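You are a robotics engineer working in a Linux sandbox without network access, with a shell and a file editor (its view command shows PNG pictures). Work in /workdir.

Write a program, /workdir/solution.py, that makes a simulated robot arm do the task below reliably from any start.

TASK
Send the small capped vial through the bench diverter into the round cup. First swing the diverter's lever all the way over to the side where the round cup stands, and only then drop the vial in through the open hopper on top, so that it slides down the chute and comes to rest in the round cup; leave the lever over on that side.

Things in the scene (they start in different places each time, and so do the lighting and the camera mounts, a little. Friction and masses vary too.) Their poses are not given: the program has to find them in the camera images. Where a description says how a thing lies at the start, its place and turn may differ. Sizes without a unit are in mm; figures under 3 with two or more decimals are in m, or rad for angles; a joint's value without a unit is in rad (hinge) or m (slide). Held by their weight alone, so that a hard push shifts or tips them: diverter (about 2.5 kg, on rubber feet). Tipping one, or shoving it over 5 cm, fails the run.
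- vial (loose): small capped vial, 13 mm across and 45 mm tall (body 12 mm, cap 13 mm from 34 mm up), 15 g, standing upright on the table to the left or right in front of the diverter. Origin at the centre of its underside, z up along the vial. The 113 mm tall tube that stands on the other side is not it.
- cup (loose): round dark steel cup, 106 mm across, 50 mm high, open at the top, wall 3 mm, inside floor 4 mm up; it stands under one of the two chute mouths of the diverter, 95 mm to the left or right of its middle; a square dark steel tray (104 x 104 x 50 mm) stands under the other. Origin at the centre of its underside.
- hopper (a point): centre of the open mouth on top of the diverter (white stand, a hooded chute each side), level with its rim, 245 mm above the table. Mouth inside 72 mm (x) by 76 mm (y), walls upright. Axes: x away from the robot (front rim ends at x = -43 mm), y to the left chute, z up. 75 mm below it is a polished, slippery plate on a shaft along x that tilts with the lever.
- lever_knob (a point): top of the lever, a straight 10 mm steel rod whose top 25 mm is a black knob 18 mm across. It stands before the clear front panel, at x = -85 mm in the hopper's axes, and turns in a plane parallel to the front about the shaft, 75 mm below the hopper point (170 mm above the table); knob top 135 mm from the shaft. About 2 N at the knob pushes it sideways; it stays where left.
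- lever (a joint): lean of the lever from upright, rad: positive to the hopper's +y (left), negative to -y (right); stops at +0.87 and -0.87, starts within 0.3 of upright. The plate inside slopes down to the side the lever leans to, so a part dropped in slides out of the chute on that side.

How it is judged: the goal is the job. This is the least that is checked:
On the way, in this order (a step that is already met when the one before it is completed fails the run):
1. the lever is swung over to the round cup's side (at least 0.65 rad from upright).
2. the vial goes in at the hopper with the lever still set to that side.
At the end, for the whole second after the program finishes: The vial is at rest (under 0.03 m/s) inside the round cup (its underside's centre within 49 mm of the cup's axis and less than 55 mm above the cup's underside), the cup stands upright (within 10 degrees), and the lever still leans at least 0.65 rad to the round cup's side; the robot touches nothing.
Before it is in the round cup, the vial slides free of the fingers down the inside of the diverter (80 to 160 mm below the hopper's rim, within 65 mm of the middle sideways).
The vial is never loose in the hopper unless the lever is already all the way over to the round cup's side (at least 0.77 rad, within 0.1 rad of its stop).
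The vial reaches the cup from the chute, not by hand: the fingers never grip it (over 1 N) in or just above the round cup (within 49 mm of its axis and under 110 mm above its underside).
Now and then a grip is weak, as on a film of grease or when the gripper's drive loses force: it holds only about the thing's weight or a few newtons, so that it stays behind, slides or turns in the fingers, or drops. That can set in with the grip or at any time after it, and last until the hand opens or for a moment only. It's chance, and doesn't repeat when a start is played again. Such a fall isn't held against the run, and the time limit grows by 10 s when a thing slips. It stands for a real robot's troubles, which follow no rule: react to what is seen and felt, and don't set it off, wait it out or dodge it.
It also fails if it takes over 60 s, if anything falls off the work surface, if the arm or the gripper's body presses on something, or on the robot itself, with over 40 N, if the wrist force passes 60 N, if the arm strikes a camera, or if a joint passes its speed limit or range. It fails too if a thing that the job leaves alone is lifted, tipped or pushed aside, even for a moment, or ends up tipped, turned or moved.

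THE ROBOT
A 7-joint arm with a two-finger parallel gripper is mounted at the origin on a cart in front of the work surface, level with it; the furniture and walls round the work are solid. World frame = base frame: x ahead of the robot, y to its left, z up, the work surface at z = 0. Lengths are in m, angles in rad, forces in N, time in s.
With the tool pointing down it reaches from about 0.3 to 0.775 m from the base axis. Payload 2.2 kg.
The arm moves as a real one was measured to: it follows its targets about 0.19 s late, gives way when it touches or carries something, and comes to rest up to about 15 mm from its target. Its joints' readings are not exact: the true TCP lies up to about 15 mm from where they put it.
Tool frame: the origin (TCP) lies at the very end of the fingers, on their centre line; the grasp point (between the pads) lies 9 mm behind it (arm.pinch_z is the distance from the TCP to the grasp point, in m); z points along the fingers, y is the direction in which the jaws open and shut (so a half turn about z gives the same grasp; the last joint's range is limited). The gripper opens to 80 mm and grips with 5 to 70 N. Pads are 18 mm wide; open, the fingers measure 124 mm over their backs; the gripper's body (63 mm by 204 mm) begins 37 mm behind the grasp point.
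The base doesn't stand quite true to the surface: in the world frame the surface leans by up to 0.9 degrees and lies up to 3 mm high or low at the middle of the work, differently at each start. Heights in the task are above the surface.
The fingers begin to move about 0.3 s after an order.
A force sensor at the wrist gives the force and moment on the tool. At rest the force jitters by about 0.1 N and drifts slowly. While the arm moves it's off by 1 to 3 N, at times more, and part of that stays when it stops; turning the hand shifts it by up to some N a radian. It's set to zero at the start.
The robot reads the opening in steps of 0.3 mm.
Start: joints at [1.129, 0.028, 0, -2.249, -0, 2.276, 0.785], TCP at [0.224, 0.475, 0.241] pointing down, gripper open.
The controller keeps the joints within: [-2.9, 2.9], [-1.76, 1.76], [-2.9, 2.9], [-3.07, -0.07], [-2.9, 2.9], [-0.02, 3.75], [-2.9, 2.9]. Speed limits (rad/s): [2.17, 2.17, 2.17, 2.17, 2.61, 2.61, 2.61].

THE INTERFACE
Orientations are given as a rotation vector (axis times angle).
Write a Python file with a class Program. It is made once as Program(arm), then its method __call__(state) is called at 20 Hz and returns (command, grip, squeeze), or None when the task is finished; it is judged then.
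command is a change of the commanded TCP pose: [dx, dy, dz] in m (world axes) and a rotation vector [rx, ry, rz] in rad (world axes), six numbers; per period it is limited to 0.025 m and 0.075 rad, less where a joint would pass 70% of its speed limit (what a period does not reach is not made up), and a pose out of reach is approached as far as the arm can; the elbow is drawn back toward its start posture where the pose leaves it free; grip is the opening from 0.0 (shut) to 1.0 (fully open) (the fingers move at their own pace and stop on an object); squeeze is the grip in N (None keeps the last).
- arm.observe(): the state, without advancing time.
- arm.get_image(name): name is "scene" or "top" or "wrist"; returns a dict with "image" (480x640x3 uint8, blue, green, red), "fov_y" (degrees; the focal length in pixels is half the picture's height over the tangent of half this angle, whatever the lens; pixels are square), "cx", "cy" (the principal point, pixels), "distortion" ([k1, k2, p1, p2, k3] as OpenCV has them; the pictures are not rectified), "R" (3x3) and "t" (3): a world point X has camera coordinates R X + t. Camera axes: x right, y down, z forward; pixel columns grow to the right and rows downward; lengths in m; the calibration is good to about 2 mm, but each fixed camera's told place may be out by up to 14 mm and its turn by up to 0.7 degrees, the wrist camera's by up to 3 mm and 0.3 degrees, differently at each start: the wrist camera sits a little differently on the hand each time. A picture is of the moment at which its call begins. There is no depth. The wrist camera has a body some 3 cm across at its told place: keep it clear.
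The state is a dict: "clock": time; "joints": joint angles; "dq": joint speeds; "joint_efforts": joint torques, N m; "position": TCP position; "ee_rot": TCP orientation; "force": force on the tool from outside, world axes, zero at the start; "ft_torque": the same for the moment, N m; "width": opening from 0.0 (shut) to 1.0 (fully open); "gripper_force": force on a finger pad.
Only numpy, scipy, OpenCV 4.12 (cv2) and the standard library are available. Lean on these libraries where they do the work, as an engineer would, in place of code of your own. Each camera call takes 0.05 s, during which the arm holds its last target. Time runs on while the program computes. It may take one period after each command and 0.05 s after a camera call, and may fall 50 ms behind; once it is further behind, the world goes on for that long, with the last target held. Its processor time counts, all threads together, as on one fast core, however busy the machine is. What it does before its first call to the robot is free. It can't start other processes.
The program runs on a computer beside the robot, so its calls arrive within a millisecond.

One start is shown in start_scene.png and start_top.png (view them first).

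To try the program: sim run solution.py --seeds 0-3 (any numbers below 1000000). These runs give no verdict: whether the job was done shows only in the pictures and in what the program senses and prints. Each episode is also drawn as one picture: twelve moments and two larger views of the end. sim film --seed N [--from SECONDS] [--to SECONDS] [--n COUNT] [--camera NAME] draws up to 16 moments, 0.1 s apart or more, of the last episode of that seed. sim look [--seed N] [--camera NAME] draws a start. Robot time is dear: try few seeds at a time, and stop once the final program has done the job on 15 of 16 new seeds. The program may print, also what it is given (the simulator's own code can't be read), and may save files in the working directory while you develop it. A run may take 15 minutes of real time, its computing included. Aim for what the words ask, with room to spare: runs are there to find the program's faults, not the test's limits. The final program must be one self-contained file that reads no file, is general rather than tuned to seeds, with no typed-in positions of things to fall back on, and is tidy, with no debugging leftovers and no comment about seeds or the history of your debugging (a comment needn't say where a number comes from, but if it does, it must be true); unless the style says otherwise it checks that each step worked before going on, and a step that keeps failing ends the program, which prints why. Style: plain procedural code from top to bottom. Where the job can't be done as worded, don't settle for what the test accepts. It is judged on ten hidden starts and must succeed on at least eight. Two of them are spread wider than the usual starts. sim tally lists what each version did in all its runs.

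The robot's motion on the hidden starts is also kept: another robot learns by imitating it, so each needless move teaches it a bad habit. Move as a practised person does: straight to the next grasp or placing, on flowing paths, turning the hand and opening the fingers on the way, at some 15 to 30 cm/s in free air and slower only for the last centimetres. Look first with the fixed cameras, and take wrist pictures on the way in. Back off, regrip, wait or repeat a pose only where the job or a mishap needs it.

View /workdir/start_scene.png

View /workdir/start_top.png

```bash
cd /workdir; ls -la; sim --help; sim run --help; sim look --help; sim film --help; nproc; python3 -c "import cv2,scipy,numpy;print(cv2.__version__,scipy.__version__,numpy.__version__)"; python3 -c "import matplotlib"
```

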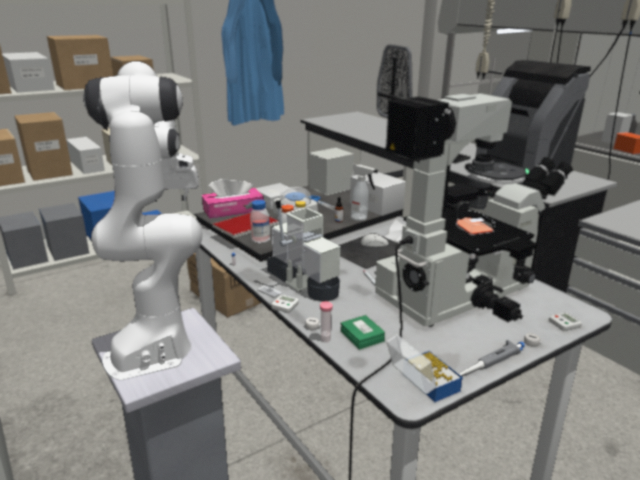

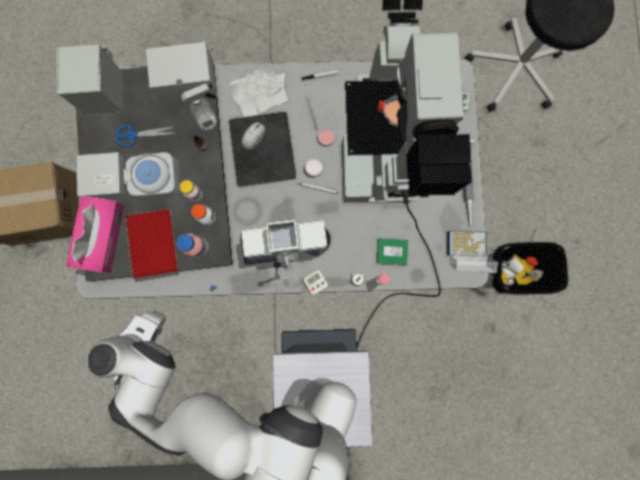

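```text
total 844
drwxr-xr-x  3 agent agent   4096 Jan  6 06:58 .
drwxr-xr-x 23 root  root    4096 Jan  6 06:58 ..
drwxr-xr-x  2 agent agent   4096 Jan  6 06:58 pics
-rw-r--r--  1 agent agent 404199 Jan  1  1970 start_scene.png
-rw-r--r--  1 agent agent 444711 Jan  1  1970 start_top.png
usage: sim [-h] {run,look,film,tally} ...

positional arguments:
  {run,look,film,tally}

options:
  -h, --help            show this help message and exit
usage: sim run [-h] [--seeds SEEDS] [--film] program

positional arguments:
  program

options:
  -h, --help     show this help message and exit
  --seeds SEEDS
  --film
usage: sim look [-h] [--seed SEED] [--camera CAMERA]

options:
  -h, --help       show this help message and exit
  --seed SEED
  --camera CAMERA
usage: sim film [-h] [--seed SEED] [--from START] [--to STOP] [--n N]
                [--camera CAMERA]

options:
  -h, --help       show this help message and exit
  --seed SEED
  --from START
  --to STOP
  --n N
  --camera CAMERA
4
4.12.0 1.16.1 2.3.5
Traceback (most recent call last):
  File "<string>", line 1, in <module>
    import matplotlib
ModuleNotFoundError: No module named 'matplotlib'
```

```bash
cd /workdir; for s in 0 1 2 3; do for c in top scene wrist; do sim look --seed $s --camera $c; done; done; ls -la . pics; sim tally
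```

```text
picture: /workdir/pics/look_1.png
picture: /workdir/pics/look_2.png
picture: /workdir/pics/look_3.png
picture: /workdir/pics/look_4.png
picture: /workdir/pics/look_5.png
picture: /workdir/pics/look_6.png
picture: /workdir/pics/look_7.png
picture: /workdir/pics/look_8.png
picture: /workdir/pics/look_9.png
picture: /workdir/pics/look_10.png
picture: /workdir/pics/look_11.png
picture: /workdir/pics/look_12.png
.:
total 844
drwxr-xr-x  3 agent agent   4096 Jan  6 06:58 .
drwxr-xr-x 23 root  root    4096 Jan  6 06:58 ..
drwxr-xr-x  2 agent agent   4096 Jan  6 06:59 pics
-rw-r--r--  1 agent agent 404199 Jan  1  1970 start_scene.png
-rw-r--r--  1 agent agent 444711 Jan  1  1970 start_top.png

pics:
total 5168
drwxr-xr-x 2 agent agent   4096 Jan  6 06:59 .
drwxr-xr-x 3 agent agent   4096 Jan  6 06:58 ..
-rw-r--r-- 1 agent agent 442689 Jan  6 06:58 look_1.png
-rw-r--r-- 1 agent agent 442644 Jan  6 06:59 look_10.png
-rw-r--r-- 1 agent agent 398985 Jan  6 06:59 look_11.png
-rw-r--r-- 1 agent agent 475235 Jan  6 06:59 look_12.png
-rw-r--r-- 1 agent agent 388035 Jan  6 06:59 look_2.png
-rw-r--r-- 1 agent agent 470597 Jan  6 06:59 look_3.png
-rw-r--r-- 1 agent agent 442981 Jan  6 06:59 look_4.png
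-rw-r--r-- 1 agent agent 394523 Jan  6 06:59 look_5.png
-rw-r--r-- 1 agent agent 470964 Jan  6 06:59 look_6.png
-rw-r--r-- 1 agent agent 447727 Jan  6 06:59 look_7.png
-rw-r--r-- 1 agent agent 397531 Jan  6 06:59 look_8.png
-rw-r--r-- 1 agent agent 482841 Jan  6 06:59 look_9.png
no runs yet
```

```bash
cd /workdir; cat > m.py <<E
import cv2,numpy as np
t=[cv2.resize(cv2.imread(f'pics/look_{i}.png')[180:340,170:430],None,fx=3,fy=3,interpolation=cv2.INTER_CUBIC) for i in (1,4,7,10)]
cv2.imwrite('a.png',np.vstack([np.hstack(t[:2]),np.hstack(t[2:])]))
t=[cv2.resize(cv2.imread(f'pics/look_{i}.png')[180:360,180:420],None,fx=3,fy=3,interpolation=cv2.INTER_CUBIC) for i in (2,5,8,11)]
cv2.imwrite('b.png',np.vstack([np.hstack(t[:2]),np.hstack(t[2:])]))
t=[cv2.imread(f'pics/look_{i}.png') for i in (3,6,9,12)]
cv2.imwrite('c.png',np.vstack([np.hstack(t[:2]),np.hstack(t[2:])]))
E
python3 m.py
```

View /workdir/a.png

View /workdir/b.png

View /workdir/c.png

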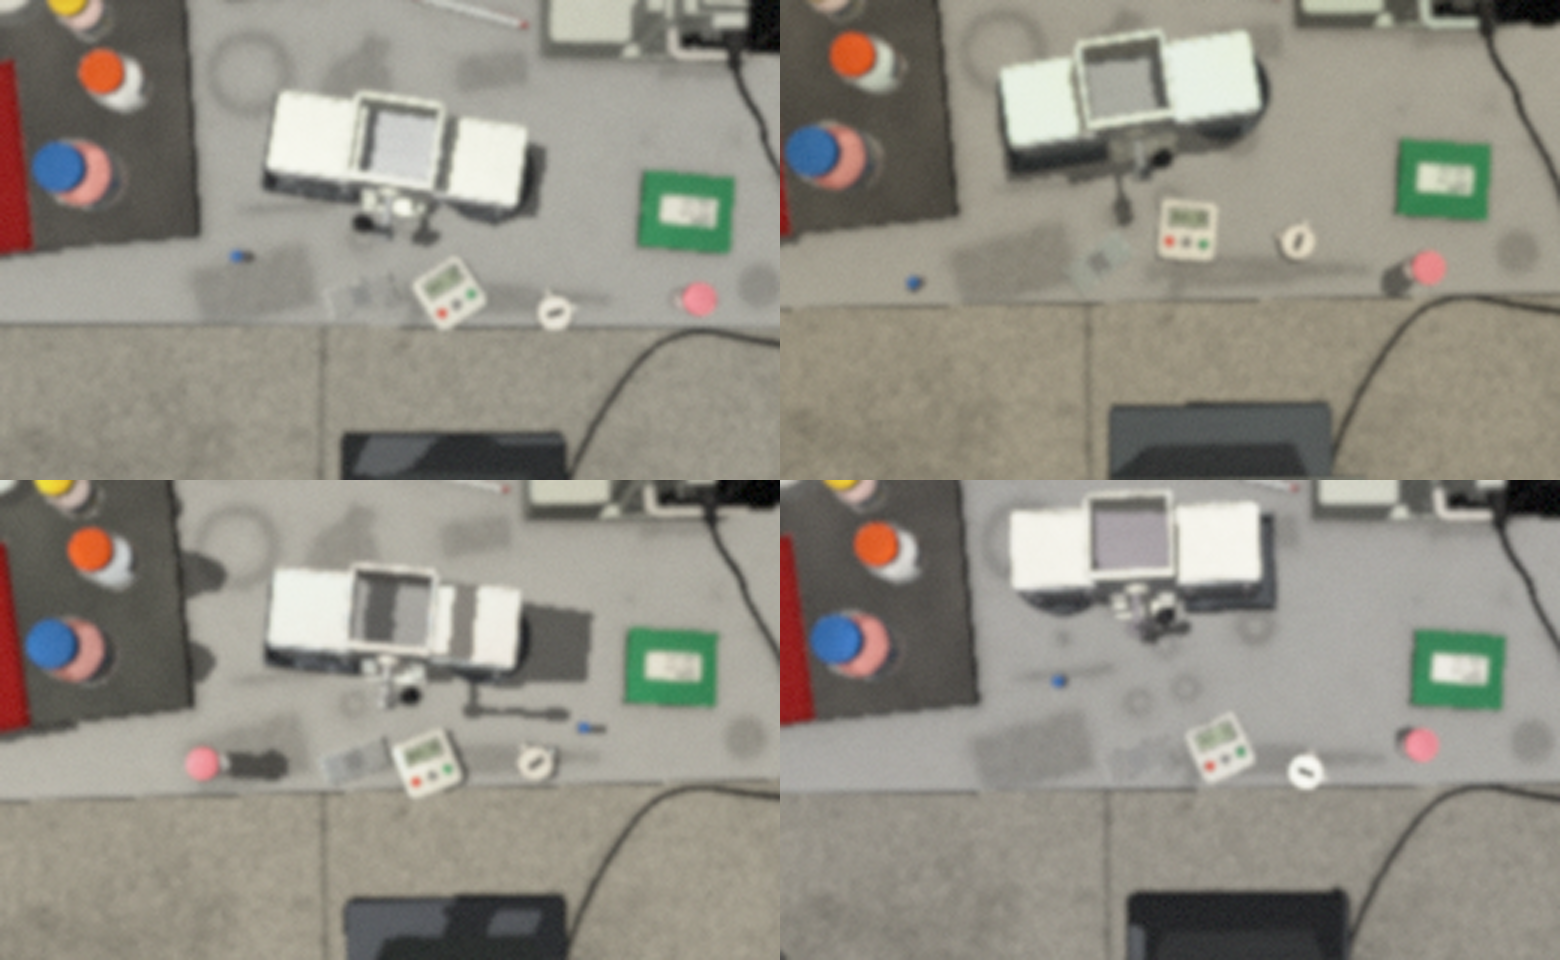

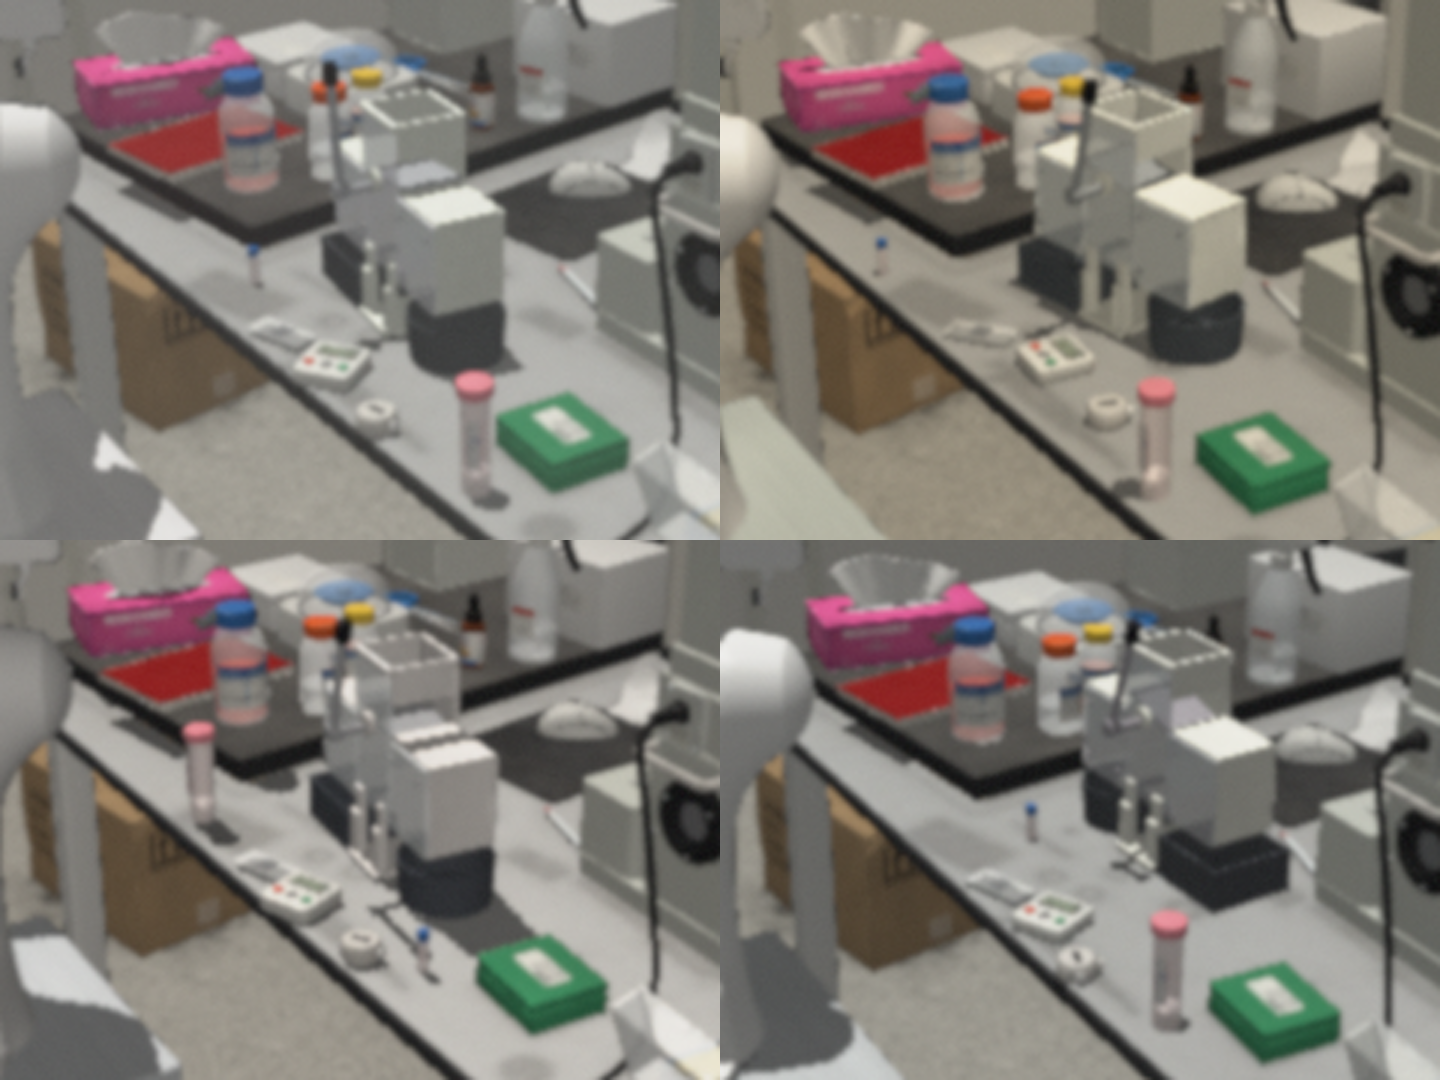

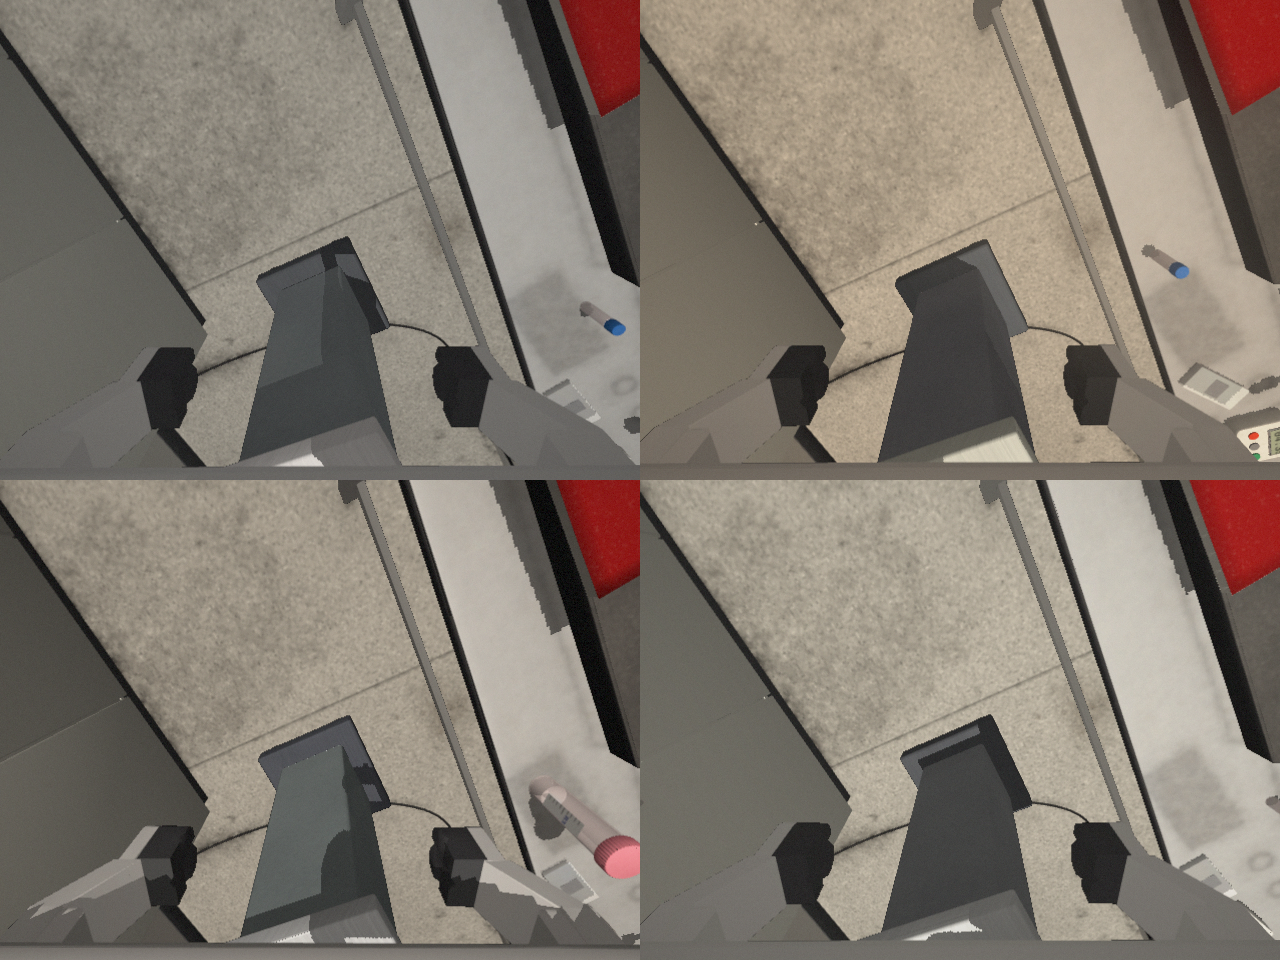

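```bash
cd /workdir; mkdir -p data; cat > cap.py <<E
import numpy as np, pickle, os, cv2
from scipy.spatial.transform import Rotation as Ro
np.set_printoptions(precision=4,suppress=True)
class Program:
    def __init__(s,arm):
        s.arm=arm
    def __call__(s,st):
        d={n:s.arm.get_image(n) for n in ('top','scene','wrist')}
        d['state']=st
        k=0
        while os.path.exists(f'data/start{k}.pkl'): k+=1
        pickle.dump(d,open(f'data/start{k}.pkl','wb'))
        print(k, st, [a for a in dir(s.arm) if a[0]!='_'], s.arm.pinch_z)
        for n in ('top','scene','wrist'):
            c=d[n]; R=np.array(c['R']);t=np.array(c['t'])
            print(n,c['fov_y'],c['cx'],c['cy'],c['distortion'],-R.T@t,R)
        T=Ro.from_rotvec(st['ee_rot']).as_matrix()
        print('in tool',T.T@(-R.T@t-st['position']),T.T@R.T)
E
sim run cap.py --seeds 0-1
```

```text
seed 0: ran (1.45 s)
  peaks (forces smoothed over 0.04 s; joint_speed as a share of its limit): {'wrist_N': 0.03, 'joint_speed': 0.0}
  printed:
    0 {'clock': 0.0, 'joints': array([ 1.1289,  0.0267, -0.0011, -2.2481, -0.    ,  2.2765,  0.7854]), 'dq': array([-0.0029, -0.0011, -0.0022, -0.0001,  0.0014,  0.0043,  0.0002]), 'joint_efforts': array([  0.0339, -29.051 ,   0.1333,  20.5866,   0.464 ,   2.1904,
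            -0.0524]), 'position': array([0.2252, 0.4747, 0.242 ]), 'ee_rot': array([-2.6545, -1.6786, -0.0022]), 'force': array([0., 0., 0.]), 'ft_torque': array([-0.0019, -0.0012, -0.0029]), 'gripper_force': 0.0, 'width': 0.9994285714285716} ['PlanningError', 'get_image', 'observe', 'pinch_z'] 0.0088
    top 56.689487328341436 317.7256172730364 239.14845541334597 [0.0013 0.     0.     0.     0.    ] [0.392  0.0082 1.5045] [[-0.003  -1.     -0.0072]
     [-0.9962  0.0036 -0.0872]
     [ 0.0872  0.007  -0.9962]]
    scene 46.58533429759843 316.5633235896273 244.61524890078852 [0.0569 0.     0.     0.     0.    ] [-0.3731 -1.3136  0.8602] [[ 0.8251 -0.5635 -0.0406]
     [-0.2514 -0.302  -0.9195]
     [ 0.5059  0.7689 -0.3909]]
    wrist 71.59256089109203 316.55073922395695 242.69278033959432 [0.0029 0.     0.     0.     0.    ] [0.2593 0.5408 0.3327] [[ 0.9029 -0.4299  0.0008]
     [-0.4041 -0.8479  0.3431]
     [-0.1468 -0.3101 -0.9393]]
    in tool [ 0.0745  0.0024 -0.0906] [[-0.0014 -0.9387 -0.3447]
     [ 1.     -0.0016  0.0003]
     [-0.0008 -0.3447  0.9387]]
seed 1: ran (1.45 s)
  peaks (forces smoothed over 0.04 s; joint_speed as a share of its limit): {'wrist_N': 0.03, 'joint_speed': 0.0}
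  printed:
    1 {'clock': 0.0, 'joints': array([ 1.1289,  0.0267, -0.0011, -2.2481,  0.    ,  2.2765,  0.7854]), 'dq': array([-0.0024,  0.0004,  0.003 ,  0.002 ,  0.0017,  0.0023,  0.0012]), 'joint_efforts': array([ -0.1875, -28.743 ,  -0.0773,  20.7371,   0.4795,   2.2179,
            -0.053 ]), 'position': array([0.2252, 0.4747, 0.242 ]), 'ee_rot': array([-2.6545, -1.6786, -0.0023]), 'force': array([0., 0., 0.]), 'ft_torque': array([ 0.0028, -0.0065,  0.0019]), 'gripper_force': 0.0, 'width': 0.9994285714285716} ['PlanningError', 'get_image', 'observe', 'pinch_z'] 0.0088
    top 56.689487328341436 317.7256172730364 239.14845541334597 [0.0013 0.     0.     0.     0.    ] [0.4    0.0143 1.492 ] [[-0.019  -0.9998  0.0012]
     [-0.9985  0.0189 -0.0513]
     [ 0.0513 -0.0021 -0.9987]]
    scene 46.58533429759843 316.5633235896273 244.61524890078852 [0.0569 0.     0.     0.     0.    ] [-0.3429 -1.2849  0.8747] [[ 0.8306 -0.5568 -0.0137]
     [-0.235  -0.3282 -0.9149]
     [ 0.5049  0.7631 -0.4034]]
    wrist 71.59256089109203 316.55073922395695 242.69278033959432 [0.0029 0.     0.     0.     0.    ] [0.2593 0.5408 0.3327] [[ 0.9029 -0.4299  0.0008]
     [-0.4041 -0.8479  0.3431]
     [-0.1468 -0.3101 -0.9393]]
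    in tool [ 0.0745  0.0024 -0.0906] [[-0.0014 -0.9387 -0.3447]
     [ 1.     -0.0016  0.0003]
     [-0.0008 -0.3447  0.9387]]
2 run
```

```bash
cd /workdir; ls pics; cat > lib.py <<E
import numpy as np,cv2,pickle
np.set_printoptions(precision=4,suppress=True,linewidth=150)
def K(c):
    f=240/np.tan(np.radians(c['fov_y'])/2); return np.array([[f,0,c['cx']],[0,f,c['cy']],[0,0,1]])
def proj(c,P):
    P=np.asarray(P,float); X=P@np.array(c['R']).T+c['t']; x=X[...,:2]/X[...,2:]
    r2=(x**2).sum(-1,keepdims=True); x=x*(1+c['distortion'][0]*r2)
    k=K(c); return x*k[0,0]+k[:2,2]
def ortho(c,z,x0=0.25,x1=0.7,y0=-0.35,y1=0.45,s=0.0006):
    X,Y=np.meshgrid(np.arange(x1,x0,-s),np.arange(y1,y0,-s),indexing='ij')
    p=proj(c,np.stack([X,Y,X*0+z],-1)).astype(np.float32)
    im=cv2.remap(c['image'],p[...,0],p[...,1],cv2.INTER_CUBIC)
    for x in np.arange(0,1,.05):
        v=int((x1-x)/s); cv2.line(im,(0,v),(12,v),(0,0,255)); cv2.putText(im,f'{x:.2f}',(14,v),0,.4,(0,0,255))
    for y in np.arange(-1,1,.05):
        u=int((y1-y)/s); cv2.line(im,(u,0),(u,12),(0,0,255)); cv2.putText(im,f'{y:.2f}',(u,24),0,.4,(0,0,255))
    return im
E
python3 -c "
from lib import *
d=pickle.load(open('data/start0.pkl','rb'))
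cv2.imwrite('a.png',np.vstack([ortho(d['top'],0),ortho(d['top'],0.245)]))
"
```

View /workdir/a.png

```text
look_1.png
look_10.png
look_11.png
look_12.png
look_2.png
look_3.png
look_4.png
look_5.png
look_6.png
look_7.png
look_8.png
look_9.png
```

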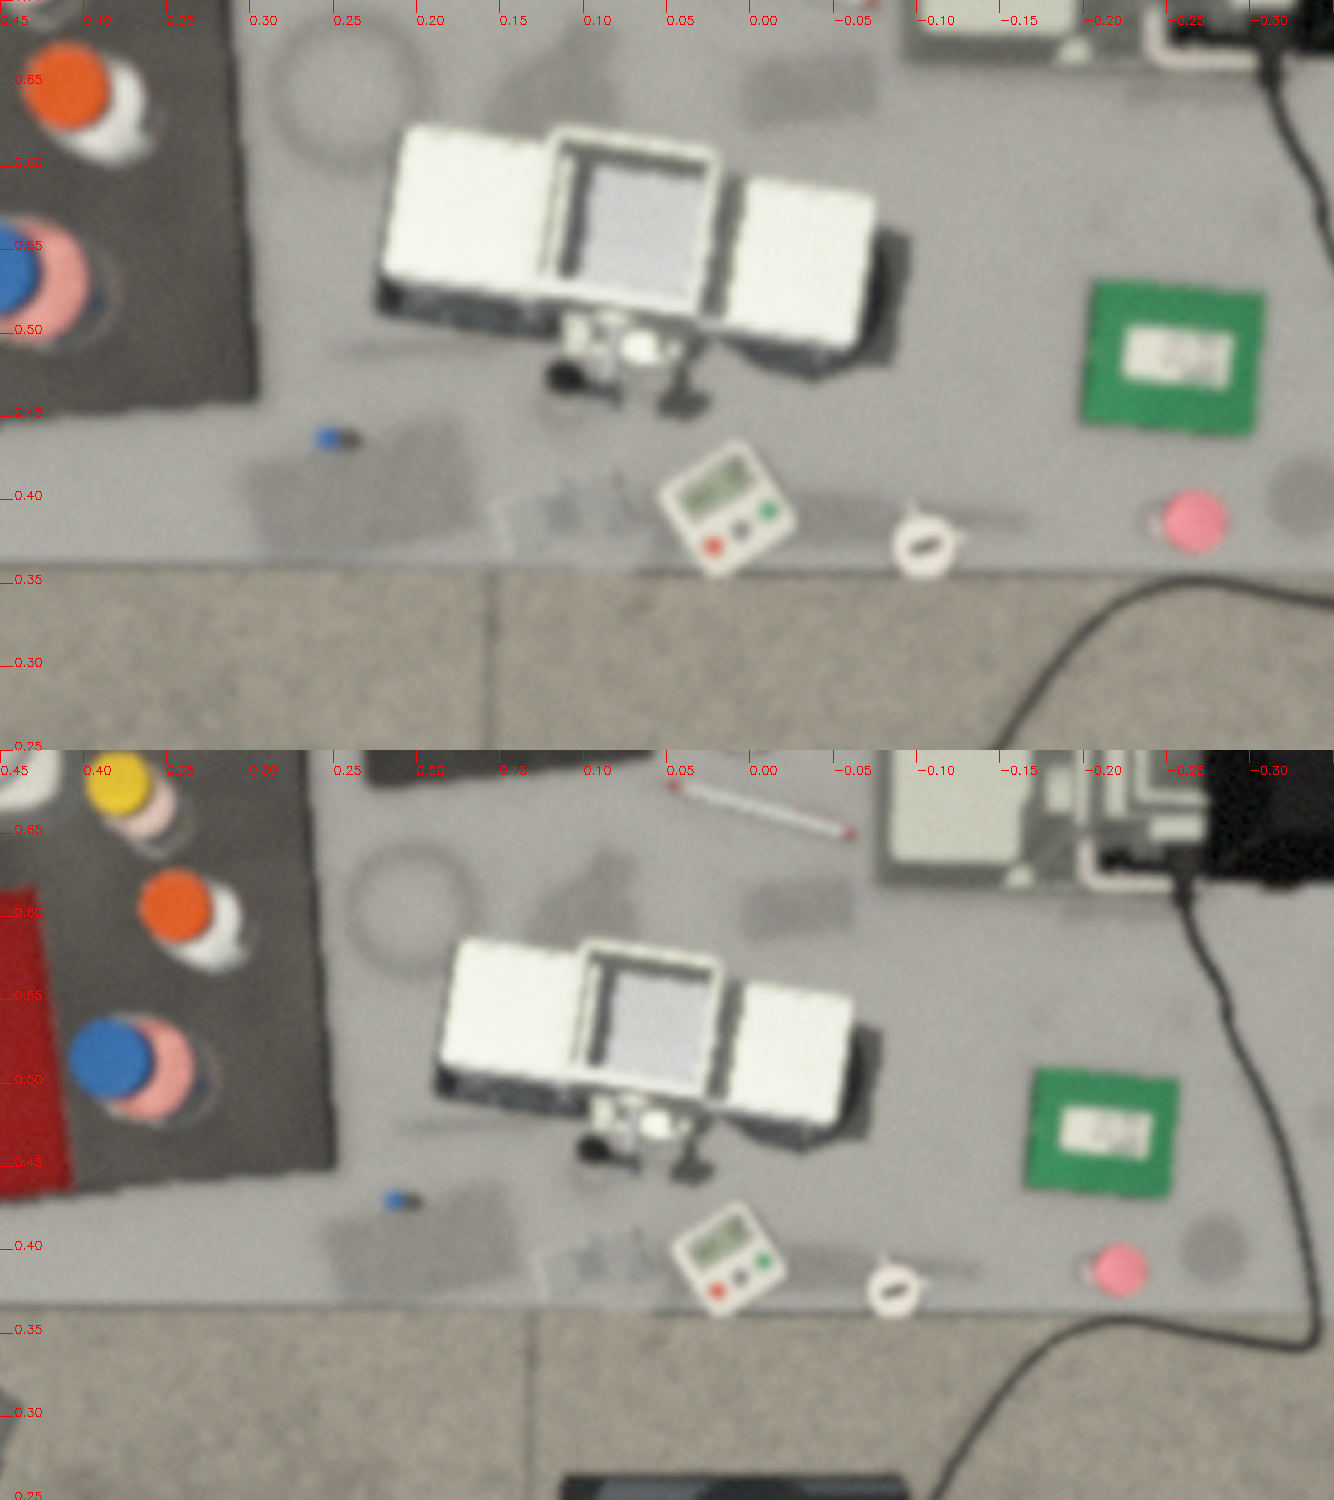

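```bash
cd /workdir; cat > survey.py <<E
import numpy as np, pickle, os, cv2
from scipy.spatial.transform import Rotation as Ro
def ori(yaw,tilt): return Ro.from_euler('z',yaw)*Ro.from_euler('y',-tilt)*Ro.from_euler('x',np.pi)
class Program:
    def __init__(s,arm):
        s.arm=arm; s.g=s.run(); s.first=True
    def __call__(s,st):
        s.st=st
        return next(s.g,None)
    def run(s):
        p=s.st['position'].copy(); r=Ro.from_rotvec(s.st['ee_rot']); log=[]; ims=[]
        d={n:s.arm.get_image(n) for n in ('top','scene','wrist')}
        grip=1.0
        for P,R,T,g in [((.36,.25,.38),ori(0,.35),1.6,1),((.36,.06,.36),ori(0,.7),1.2,.5),((.45,.06,.40),ori(0,.35),1.,.3),((.52,.06,.37),ori(0,.35),.8,0),((.38,-.1,.36),ori(0.3,.6),1.3,0)]:
            P=np.array(P); p0=p.copy(); r0=r; w=(R*r0.inv()).as_rotvec(); n=int(T*20)
            for i in range(1,n+13):
                u=min(1,i/n); u=u*u*(3-2*u)
                pn=p0+(P-p0)*u; rn=Ro.from_rotvec(w*u)*r0
                c=np.r_[pn-p,(rn*r.inv()).as_rotvec()]; p=pn; r=rn
                log.append((s.st,p,r.as_rotvec()))
                if i==n//2: 
                    a=s.arm.observe(); ims.append((s.arm.get_image('wrist'),a))
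                yield c,g,20
            a=s.arm.observe(); ims.append((s.arm.get_image('wrist'),a))
        k=0
        while os.path.exists(f'data/sv{k}.pkl'): k+=1
        pickle.dump((d,log,ims),open(f'data/sv{k}.pkl','wb'))
E
sim run survey.py --seeds 3; python3 -c "
from lib import *
d,log,ims=pickle.load(open('data/sv0.pkl','rb'))
I=[i[0]['image'] for i in ims]
cv2.imwrite('a.png',np.vstack([np.hstack(I[1:4]),np.hstack(I[4:7]),np.hstack(I[7:10])]))
from scipy.spatial.transform import Rotation as Ro
for st,p,r in log[::2]: print(round(st['clock'],3),p,(st['position']-p)*1000,(Ro.from_rotvec(st['ee_rot'])*Ro.from_rotvec(r).inv()).as_rotvec(),st['force'].round(1),round(st['width'],3))
for c,st in ims:
  T=Ro.from_rotvec(st['ee_rot']).as_matrix();R=np.array(c['R']);print(T.T@(-R.T@c['t']-st['position']))
"
```

View /workdir/a.png

```text
seed 3: ran (10.85 s)
  peaks (forces smoothed over 0.04 s; joint_speed as a share of its limit): {'wrist_N': 1.12, 'joint_speed': 0.33}
seed 3 drawn, picture: /workdir/pics/film_3_3.png
1 run
0.0 [0.2256 0.474  0.2424] [-0.3866  0.6445 -0.396 ] [-0.0006  0.0009  0.0032] [0. 0. 0.] 0.999
0.25 [0.2285 0.4691 0.2454] [-3.3187  5.546  -3.4103] [-0.0049  0.0077  0.0276] [-0.1  0.  -0.1] 0.999
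0.35 [0.2341 0.4599 0.251 ] [-8.3329 14.4953 -9.0587] [-0.0129  0.0203  0.0721] [-0.4  0.1 -0.1] 0.999
0.45 [0.2417 0.4471 0.2589] [-13.306   26.0483 -16.3951] [-0.023   0.0376  0.122 ] [-0.7  0.4 -0.7] 0.999
0.55 [0.2512 0.4313 0.2686] [-16.9905  37.6065 -23.3529] [-0.0329  0.0561  0.164 ] [ 0.   0.9 -0.2] 0.999
0.65 [0.262  0.4133 0.2797] [-18.9801  46.5729 -28.7118] [-0.0436  0.0701  0.1986] [-0.1  0.8 -0.5] 0.999
0.75 [0.2739 0.3935 0.2918] [-19.8795  52.749  -31.9291] [-0.0526  0.0804  0.2251] [-0.1  0.6 -0.4] 0.999
0.85 [0.2863 0.3728 0.3045] [-20.155   56.5167 -33.2166] [-0.0582  0.0873  0.2437] [ 0.   1.8 -1. ] 0.999
1.0 [0.2989 0.3518 0.3174] [-13.7491  48.1213 -26.4723] [-0.0515  0.077   0.2075] [ 0.6 -0.5 -0.1] 0.999
1.1 [0.3113 0.3311 0.3302] [-16.899   51.1407 -27.5694] [-0.0512  0.0834  0.2353] [ 0.4 -0.1 -0.3] 0.999
1.2 [0.3232 0.3114 0.3423] [-19.2903  53.6352 -29.0488] [-0.0507  0.0856  0.246 ] [-0.4 -0.2 -0.7] 0.999
1.3 [0.334  0.2933 0.3534] [-18.4716  52.9344 -28.8324] [-0.0464  0.0827  0.2406] [-0.2 -0.4 -0.3] 0.999
1.4 [0.3435 0.2775 0.3631] [-15.2342  48.9883 -26.5288] [-0.0378  0.0752  0.2237] [ 0.3 -0.7 -0.4] 0.999
1.5 [0.3512 0.2647 0.3709] [-10.901   42.5617 -22.6461] [-0.0264  0.0644  0.1977] [-0.4 -0.6 -0.8] 0.999
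1.6 [0.3567 0.2556 0.3766] [ -6.3426  34.0602 -17.7767] [-0.0151  0.0526  0.1632] [-0.1 -1.4  1.1] 0.999
1.7 [0.3596 0.2506 0.3796] [ -1.6843  24.1406 -11.9748] [-0.0046  0.0397  0.1202] [ 0.5 -0.9  1. ] 0.999
1.8 [0.36 0.25 0.38] [ 3.0896 13.8918 -5.6675] [0.0056 0.0255 0.0725] [ 0.4 -1.2  0.1] 0.999
1.9 [0.36 0.25 0.38] [ 5.8113  7.4221 -1.5753] [0.0124 0.0158 0.0411] [ 0.2 -1.3 -0.3] 0.999
2.0 [0.36 0.25 0.38] [ 6.3954  5.0355 -0.1279] [0.0148 0.0112 0.0275] [ 0.1 -0.8  0.1] 0.999
2.1 [0.36 0.25 0.38] [ 6.0323  4.8033 -0.276 ] [0.0138 0.0095 0.0226] [-0.2 -0.5 -0.3] 0.999
2.2 [0.36 0.25 0.38] [ 5.5689  4.9825 -0.6881] [0.0119 0.0086 0.0209] [-0.1 -0.2 -0.5] 0.999
2.3 [0.36 0.25 0.38] [ 5.4371  4.9416 -0.8412] [0.01   0.0075 0.0203] [-0.  -0.4 -0.4] 0.999
2.4 [0.36   0.249  0.3799] [ 5.5781  5.6467 -0.7191] [0.0084 0.0081 0.0195] [-0.2 -0.3  0.1] 0.999
2.55 [0.36   0.2418 0.3791] [ 5.8577 12.4257  0.1195] [0.0062 0.0197 0.0181] [-0.1 -0.4 -0.2] 0.999
2.65 [0.36   0.2287 0.3778] [ 6.0333 24.6871  1.195 ] [0.0048 0.0436 0.0162] [ 0.2  0.3 -0.5] 0.999
2.75 [0.36   0.2109 0.3759] [ 6.0752 38.1419  1.9235] [0.0025 0.0761 0.0096] [ 0.2  0.5 -0.3] 0.999
2.85 [0.36   0.1899 0.3737] [ 6.6817 49.2672  2.8485] [-0.0039  0.1049  0.    ] [0.7 0.3 0. ] 0.924
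2.95 [0.36   0.1668 0.3712] [ 8.3886 57.856   4.1068] [-0.0064  0.1214 -0.0085] [-0.3  0.4 -0.5] 0.805
3.1 [0.36   0.1432 0.3688] [11.2623 51.0493  3.9054] [-0.0064  0.1128 -0.0147] [-0.8 -1.2 -0.3] 0.619
3.2 [0.36   0.1201 0.3663] [10.8023 54.2691  4.4388] [-0.0047  0.1255 -0.017 ] [-0.  -0.4 -0.2] 0.519
3.3 [0.36   0.0991 0.3641] [10.9504 55.7429  5.314 ] [-0.0035  0.1272 -0.0161] [ 0.3 -0.1 -0.2] 0.503
3.4 [0.36   0.0813 0.3622] [11.5628 51.1311  5.1764] [-0.0022  0.1204 -0.016 ] [-0.3 -0.6 -0.3] 0.5
3.5 [0.36   0.0682 0.3609] [11.6165 41.2016  4.1924] [-0.001   0.1064 -0.0166] [-0.3 -1.1 -0.2] 0.5
3.6 [0.36   0.061  0.3601] [10.593  27.8841  2.7025] [ 0.      0.0851 -0.017 ] [-0.4 -1.  -0. ] 0.5
3.7 [0.36 0.06 0.36] [ 8.6686 13.2078  0.9603] [ 0.0004  0.0587 -0.0168] [ 0.1 -1.2 -0.3] 0.5
3.8 [0.36 0.06 0.36] [ 6.2759  3.8073 -0.3125] [ 0.0003  0.04   -0.0163] [ 0.1 -1.  -0.4] 0.5
3.9 [0.36 0.06 0.36] [ 4.0541  0.6498 -0.7447] [-0.0002  0.0307 -0.015 ] [-0.1 -0.8 -0.1] 0.5
4.0 [0.36 0.06 0.36] [ 2.7672  0.6207 -0.5097] [-0.0004  0.0263 -0.0131] [-0.  -0.2 -0.1] 0.5
4.1 [0.36 0.06 0.36] [ 2.4307  0.6736 -0.2353] [-0.0004  0.0245 -0.0124] [-0.3 -0.2  0. ] 0.5
4.2 [0.36 0.06 0.36] [ 2.4473  0.7055 -0.1465] [-0.0004  0.0241 -0.0122] [ 0.1 -0.4  0.1] 0.5
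4.3 [0.3607 0.06   0.3603] [ 1.8055  0.7098 -0.416 ] [-0.0005  0.0215 -0.0122] [-0.  -0.1  0.1] 0.5
4.45 [0.3655 0.06   0.3624] [-3.0086  0.7136 -2.5546] [-0.0006  0.0027 -0.0121] [-0.  -0.3 -0. ] 0.5
4.55 [0.3741 0.06   0.3662] [-11.5977   0.679   -6.3812] [-0.0011 -0.0307 -0.0116] [-0.1 -0.1  0. ] 0.5
4.65 [0.3854 0.06   0.3713] [-22.1992  -0.1339 -10.8154] [-0.0016 -0.0744 -0.01  ] [-0.7  0.1 -0.5] 0.5
4.75 [0.3983 0.06   0.377 ] [-31.4072  -2.0131 -13.482 ] [-0.002  -0.1189 -0.0082] [-0.6 -0.3 -0.7] 0.424
4.9 [0.4117 0.06   0.383 ] [-33.9976  -4.9539 -11.1808] [-0.0004 -0.1253 -0.009 ] [-0.7 -0.4 -0.5] 0.308
5.0 [0.4246 0.06   0.3887] [-37.0943  -4.9865 -10.6396] [ 0.0015 -0.1425 -0.0077] [-0.4 -0.6 -0.5] 0.302
5.1 [0.4359 0.06   0.3938] [-38.3966  -4.9791 -10.7864] [ 0.0026 -0.1422 -0.0074] [-0.4 -1.  -0.4] 0.299
5.2 [0.4445 0.06   0.3976] [-35.6056  -5.2593  -9.0286] [ 0.0029 -0.1281 -0.0074] [-0.5 -0.7 -0.2] 0.299
5.3 [0.4493 0.06   0.3997] [-28.2847  -5.3586  -5.6817] [ 0.0021 -0.1022 -0.0074] [ 0.4 -0.6 -0.3] 0.299
5.4 [0.45 0.06 0.4 ] [-17.4242  -4.929   -1.9041] [-0.     -0.068  -0.0074] [ 0.4 -0.2  0.7] 0.299
5.5 [0.45 0.06 0.4 ] [-7.7659 -4.2555 -0.161 ] [-0.0021 -0.0431 -0.0071] [ 0.5 -0.7 -0.1] 0.299
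5.6 [0.45 0.06 0.4 ] [-1.4302 -3.0103 -0.7526] [-0.0024 -0.0298 -0.0057] [ 0.7 -0.6 -0. ] 0.299
5.7 [0.45 0.06 0.4 ] [ 1.2725 -1.163  -2.1469] [-0.0016 -0.0227 -0.0036] [ 0.2 -0.  -0.1] 0.299
5.8 [0.45 0.06 0.4 ] [ 1.7466  0.0697 -2.8784] [-0.0013 -0.0194 -0.0022] [ 0.4 -0.3 -0.3] 0.299
5.9 [0.45 0.06 0.4 ] [ 1.5111  0.3506 -2.6094] [-0.0012 -0.0188 -0.0019] [-0.1 -0.2 -0.1] 0.299
6.0 [0.4508 0.06   0.3997] [ 0.499   0.1118 -1.6688] [-0.0012 -0.019  -0.002 ] [-0.2 -0.4 -0.2] 0.299
6.15 [0.4565 0.06   0.3972] [-5.422  -0.379   1.5096] [-0.0017 -0.0194 -0.0023] [ 0.  -0.2 -0.2] 0.299
6.25 [0.4662 0.06   0.393 ] [-15.2091  -0.6198   5.4832] [-0.0019 -0.0181 -0.0024] [-0.4 -0.3  0.2] 0.299
6.35 [0.4785 0.06   0.3878] [-26.2479  -1.1371   9.3561] [-0.0026 -0.0136 -0.0026] [-0.5  0.2 -0.3] 0.299
6.5 [0.4915 0.06   0.3822] [-31.7076  -2.2818  11.0435] [-0.0042 -0.0046 -0.0033] [-0.3 -0.3  0.2] 0.167
6.6 [0.5038 0.06   0.377 ] [-35.8059  -2.6707  12.5161] [-0.0053 -0.0016 -0.0039] [-0.2 -0.3  0.8] 0.044
6.7 [0.5135 0.06   0.3728] [-35.5919  -2.529   12.4343] [-0.005  -0.0015 -0.0037] [-0.4  0.1 -0.1] 0.006
6.8 [0.5192 0.06   0.3703] [-30.11    -2.475    9.9154] [-0.0052 -0.0009 -0.0037] [-0.  -0.6 -0.4] 0.006
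6.9 [0.52 0.06 0.37] [-20.1561  -2.549    5.1002] [-0.0066  0.0014 -0.0042] [ 0.4 -0.4 -0.7] 0.006
7.0 [0.52 0.06 0.37] [-11.6835  -2.538    0.6586] [-0.0091  0.0053 -0.0049] [ 0.9 -0.6 -0.3] 0.006
7.1 [0.52 0.06 0.37] [-6.7009 -2.3292 -2.1031] [-0.0115  0.0092 -0.0056] [ 0.6 -0.3 -0.5] 0.006
7.2 [0.52 0.06 0.37] [-4.5535 -2.0118 -2.8627] [-0.0128  0.0109 -0.0059] [ 0.2 -0.4 -0.4] 0.006
7.3 [0.52 0.06 0.37] [-3.9523 -1.821  -2.3576] [-0.0128  0.0102 -0.0059] [-0.  -0.4 -0.3] 0.006
7.4 [0.52 0.06 0.37] [-3.794  -1.8134 -1.8022] [-0.0127  0.0094 -0.0059] [-0.1 -0.5 -0.4] 0.006
7.5 [0.5194 0.0593 0.37  ] [-3.1898 -1.1902 -1.5284] [-0.0128  0.0103 -0.0073] [ 0.  -0.5 -0.3] 0.006
7.65 [0.5148 0.0541 0.3696] [ 1.3278  3.9141 -0.9784] [-0.0142  0.0181 -0.017 ] [-0.  -0.6 -0.3] 0.006
7.75 [0.5065 0.0445 0.369 ] [ 9.8011 12.8934 -0.2565] [-0.017   0.0327 -0.033 ] [-0.2 -0.  -0.4] 0.006
7.85 [0.495  0.0315 0.3682] [22.0493 23.1051  0.8328] [-0.0213  0.049  -0.0501] [ 0.3 -0.2  0.2] 0.006
7.95 [0.4813 0.0158 0.3672] [34.8189 32.256   0.8042] [-0.0265  0.0639 -0.0653] [0.5 0.7 0.3] 0.006
8.05 [ 0.466  -0.0017  0.3661] [44.9431 38.015   0.0354] [-0.0312  0.0768 -0.0781] [ 0.9  0.1 -0.1] 0.006
8.15 [ 0.45  -0.02   0.365] [51.4903 39.7923 -0.269 ] [-0.0346  0.0868 -0.0882] [ 0.7  0.1 -0. ] 0.006
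8.3 [ 0.434  -0.0383  0.3639] [47.2326 29.8798  0.0691] [-0.034   0.0844 -0.0852] [-0.8 -0.9  0.8] 0.006
8.4 [ 0.4187 -0.0558  0.3628] [48.6742 32.5103  1.2744] [-0.0348  0.091  -0.0917] [-0.2 -1.   0.6] 0.006
8.5 [ 0.405  -0.0715  0.3618] [47.8675 31.8935  1.5384] [-0.0357  0.0932 -0.0902] [ 0.4 -0.1  0.3] 0.006
8.6 [ 0.3935 -0.0845  0.361 ] [43.6937 26.5089  1.0127] [-0.0348  0.0917 -0.0841] [ 0.3 -0.3  0.3] 0.006
8.7 [ 0.3852 -0.0941  0.3604] [36.5262 18.3502  0.4456] [-0.0318  0.0838 -0.0732] [-0.2 -0.7 -0.1] 0.006
8.8 [ 0.3806 -0.0993  0.36  ] [27.3256  9.0686  0.149 ] [-0.0277  0.0664 -0.0574] [-0.8 -0.9 -0.1] 0.006
8.9 [ 0.38 -0.1   0.36] [16.9298 -0.1086 -0.1349] [-0.023   0.0437 -0.0381] [-0.4 -1.5 -0.6] 0.006
9.0 [ 0.38 -0.1   0.36] [ 9.4358 -4.7943 -0.1131] [-0.0189  0.0254 -0.0236] [-0.  -1.5 -0.4] 0.006
9.1 [ 0.38 -0.1   0.36] [ 5.6083 -4.8839  0.2571] [-0.0162  0.0151 -0.0149] [-0.1 -0.1 -0. ] 0.006
9.2 [ 0.38 -0.1   0.36] [ 4.296  -3.6234  0.2341] [-0.0137  0.0113 -0.0094] [-0.3 -0.4 -0.3] 0.006
9.3 [ 0.38 -0.1   0.36] [ 4.0606 -3.0133 -0.1157] [-0.0113  0.0106 -0.0063] [-0.3 -0.3  0.1] 0.006
9.4 [ 0.38 -0.1   0.36] [ 4.0864 -2.6118 -0.0678] [-0.009   0.0096 -0.0042] [-0.2 -0.5 -0.1] 0.006
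[ 0.0745  0.0024 -0.0906]
[ 0.0745  0.0024 -0.0906]
[ 0.0745  0.0024 -0.0906]
[ 0.0745  0.0024 -0.0906]
[ 0.0745  0.0024 -0.0906]
[ 0.0745  0.0024 -0.0906]
[ 0.0745  0.0024 -0.0906]
[ 0.0745  0.0024 -0.0906]
[ 0.0745  0.0024 -0.0906]
[ 0.0745  0.0024 -0.0906]
```

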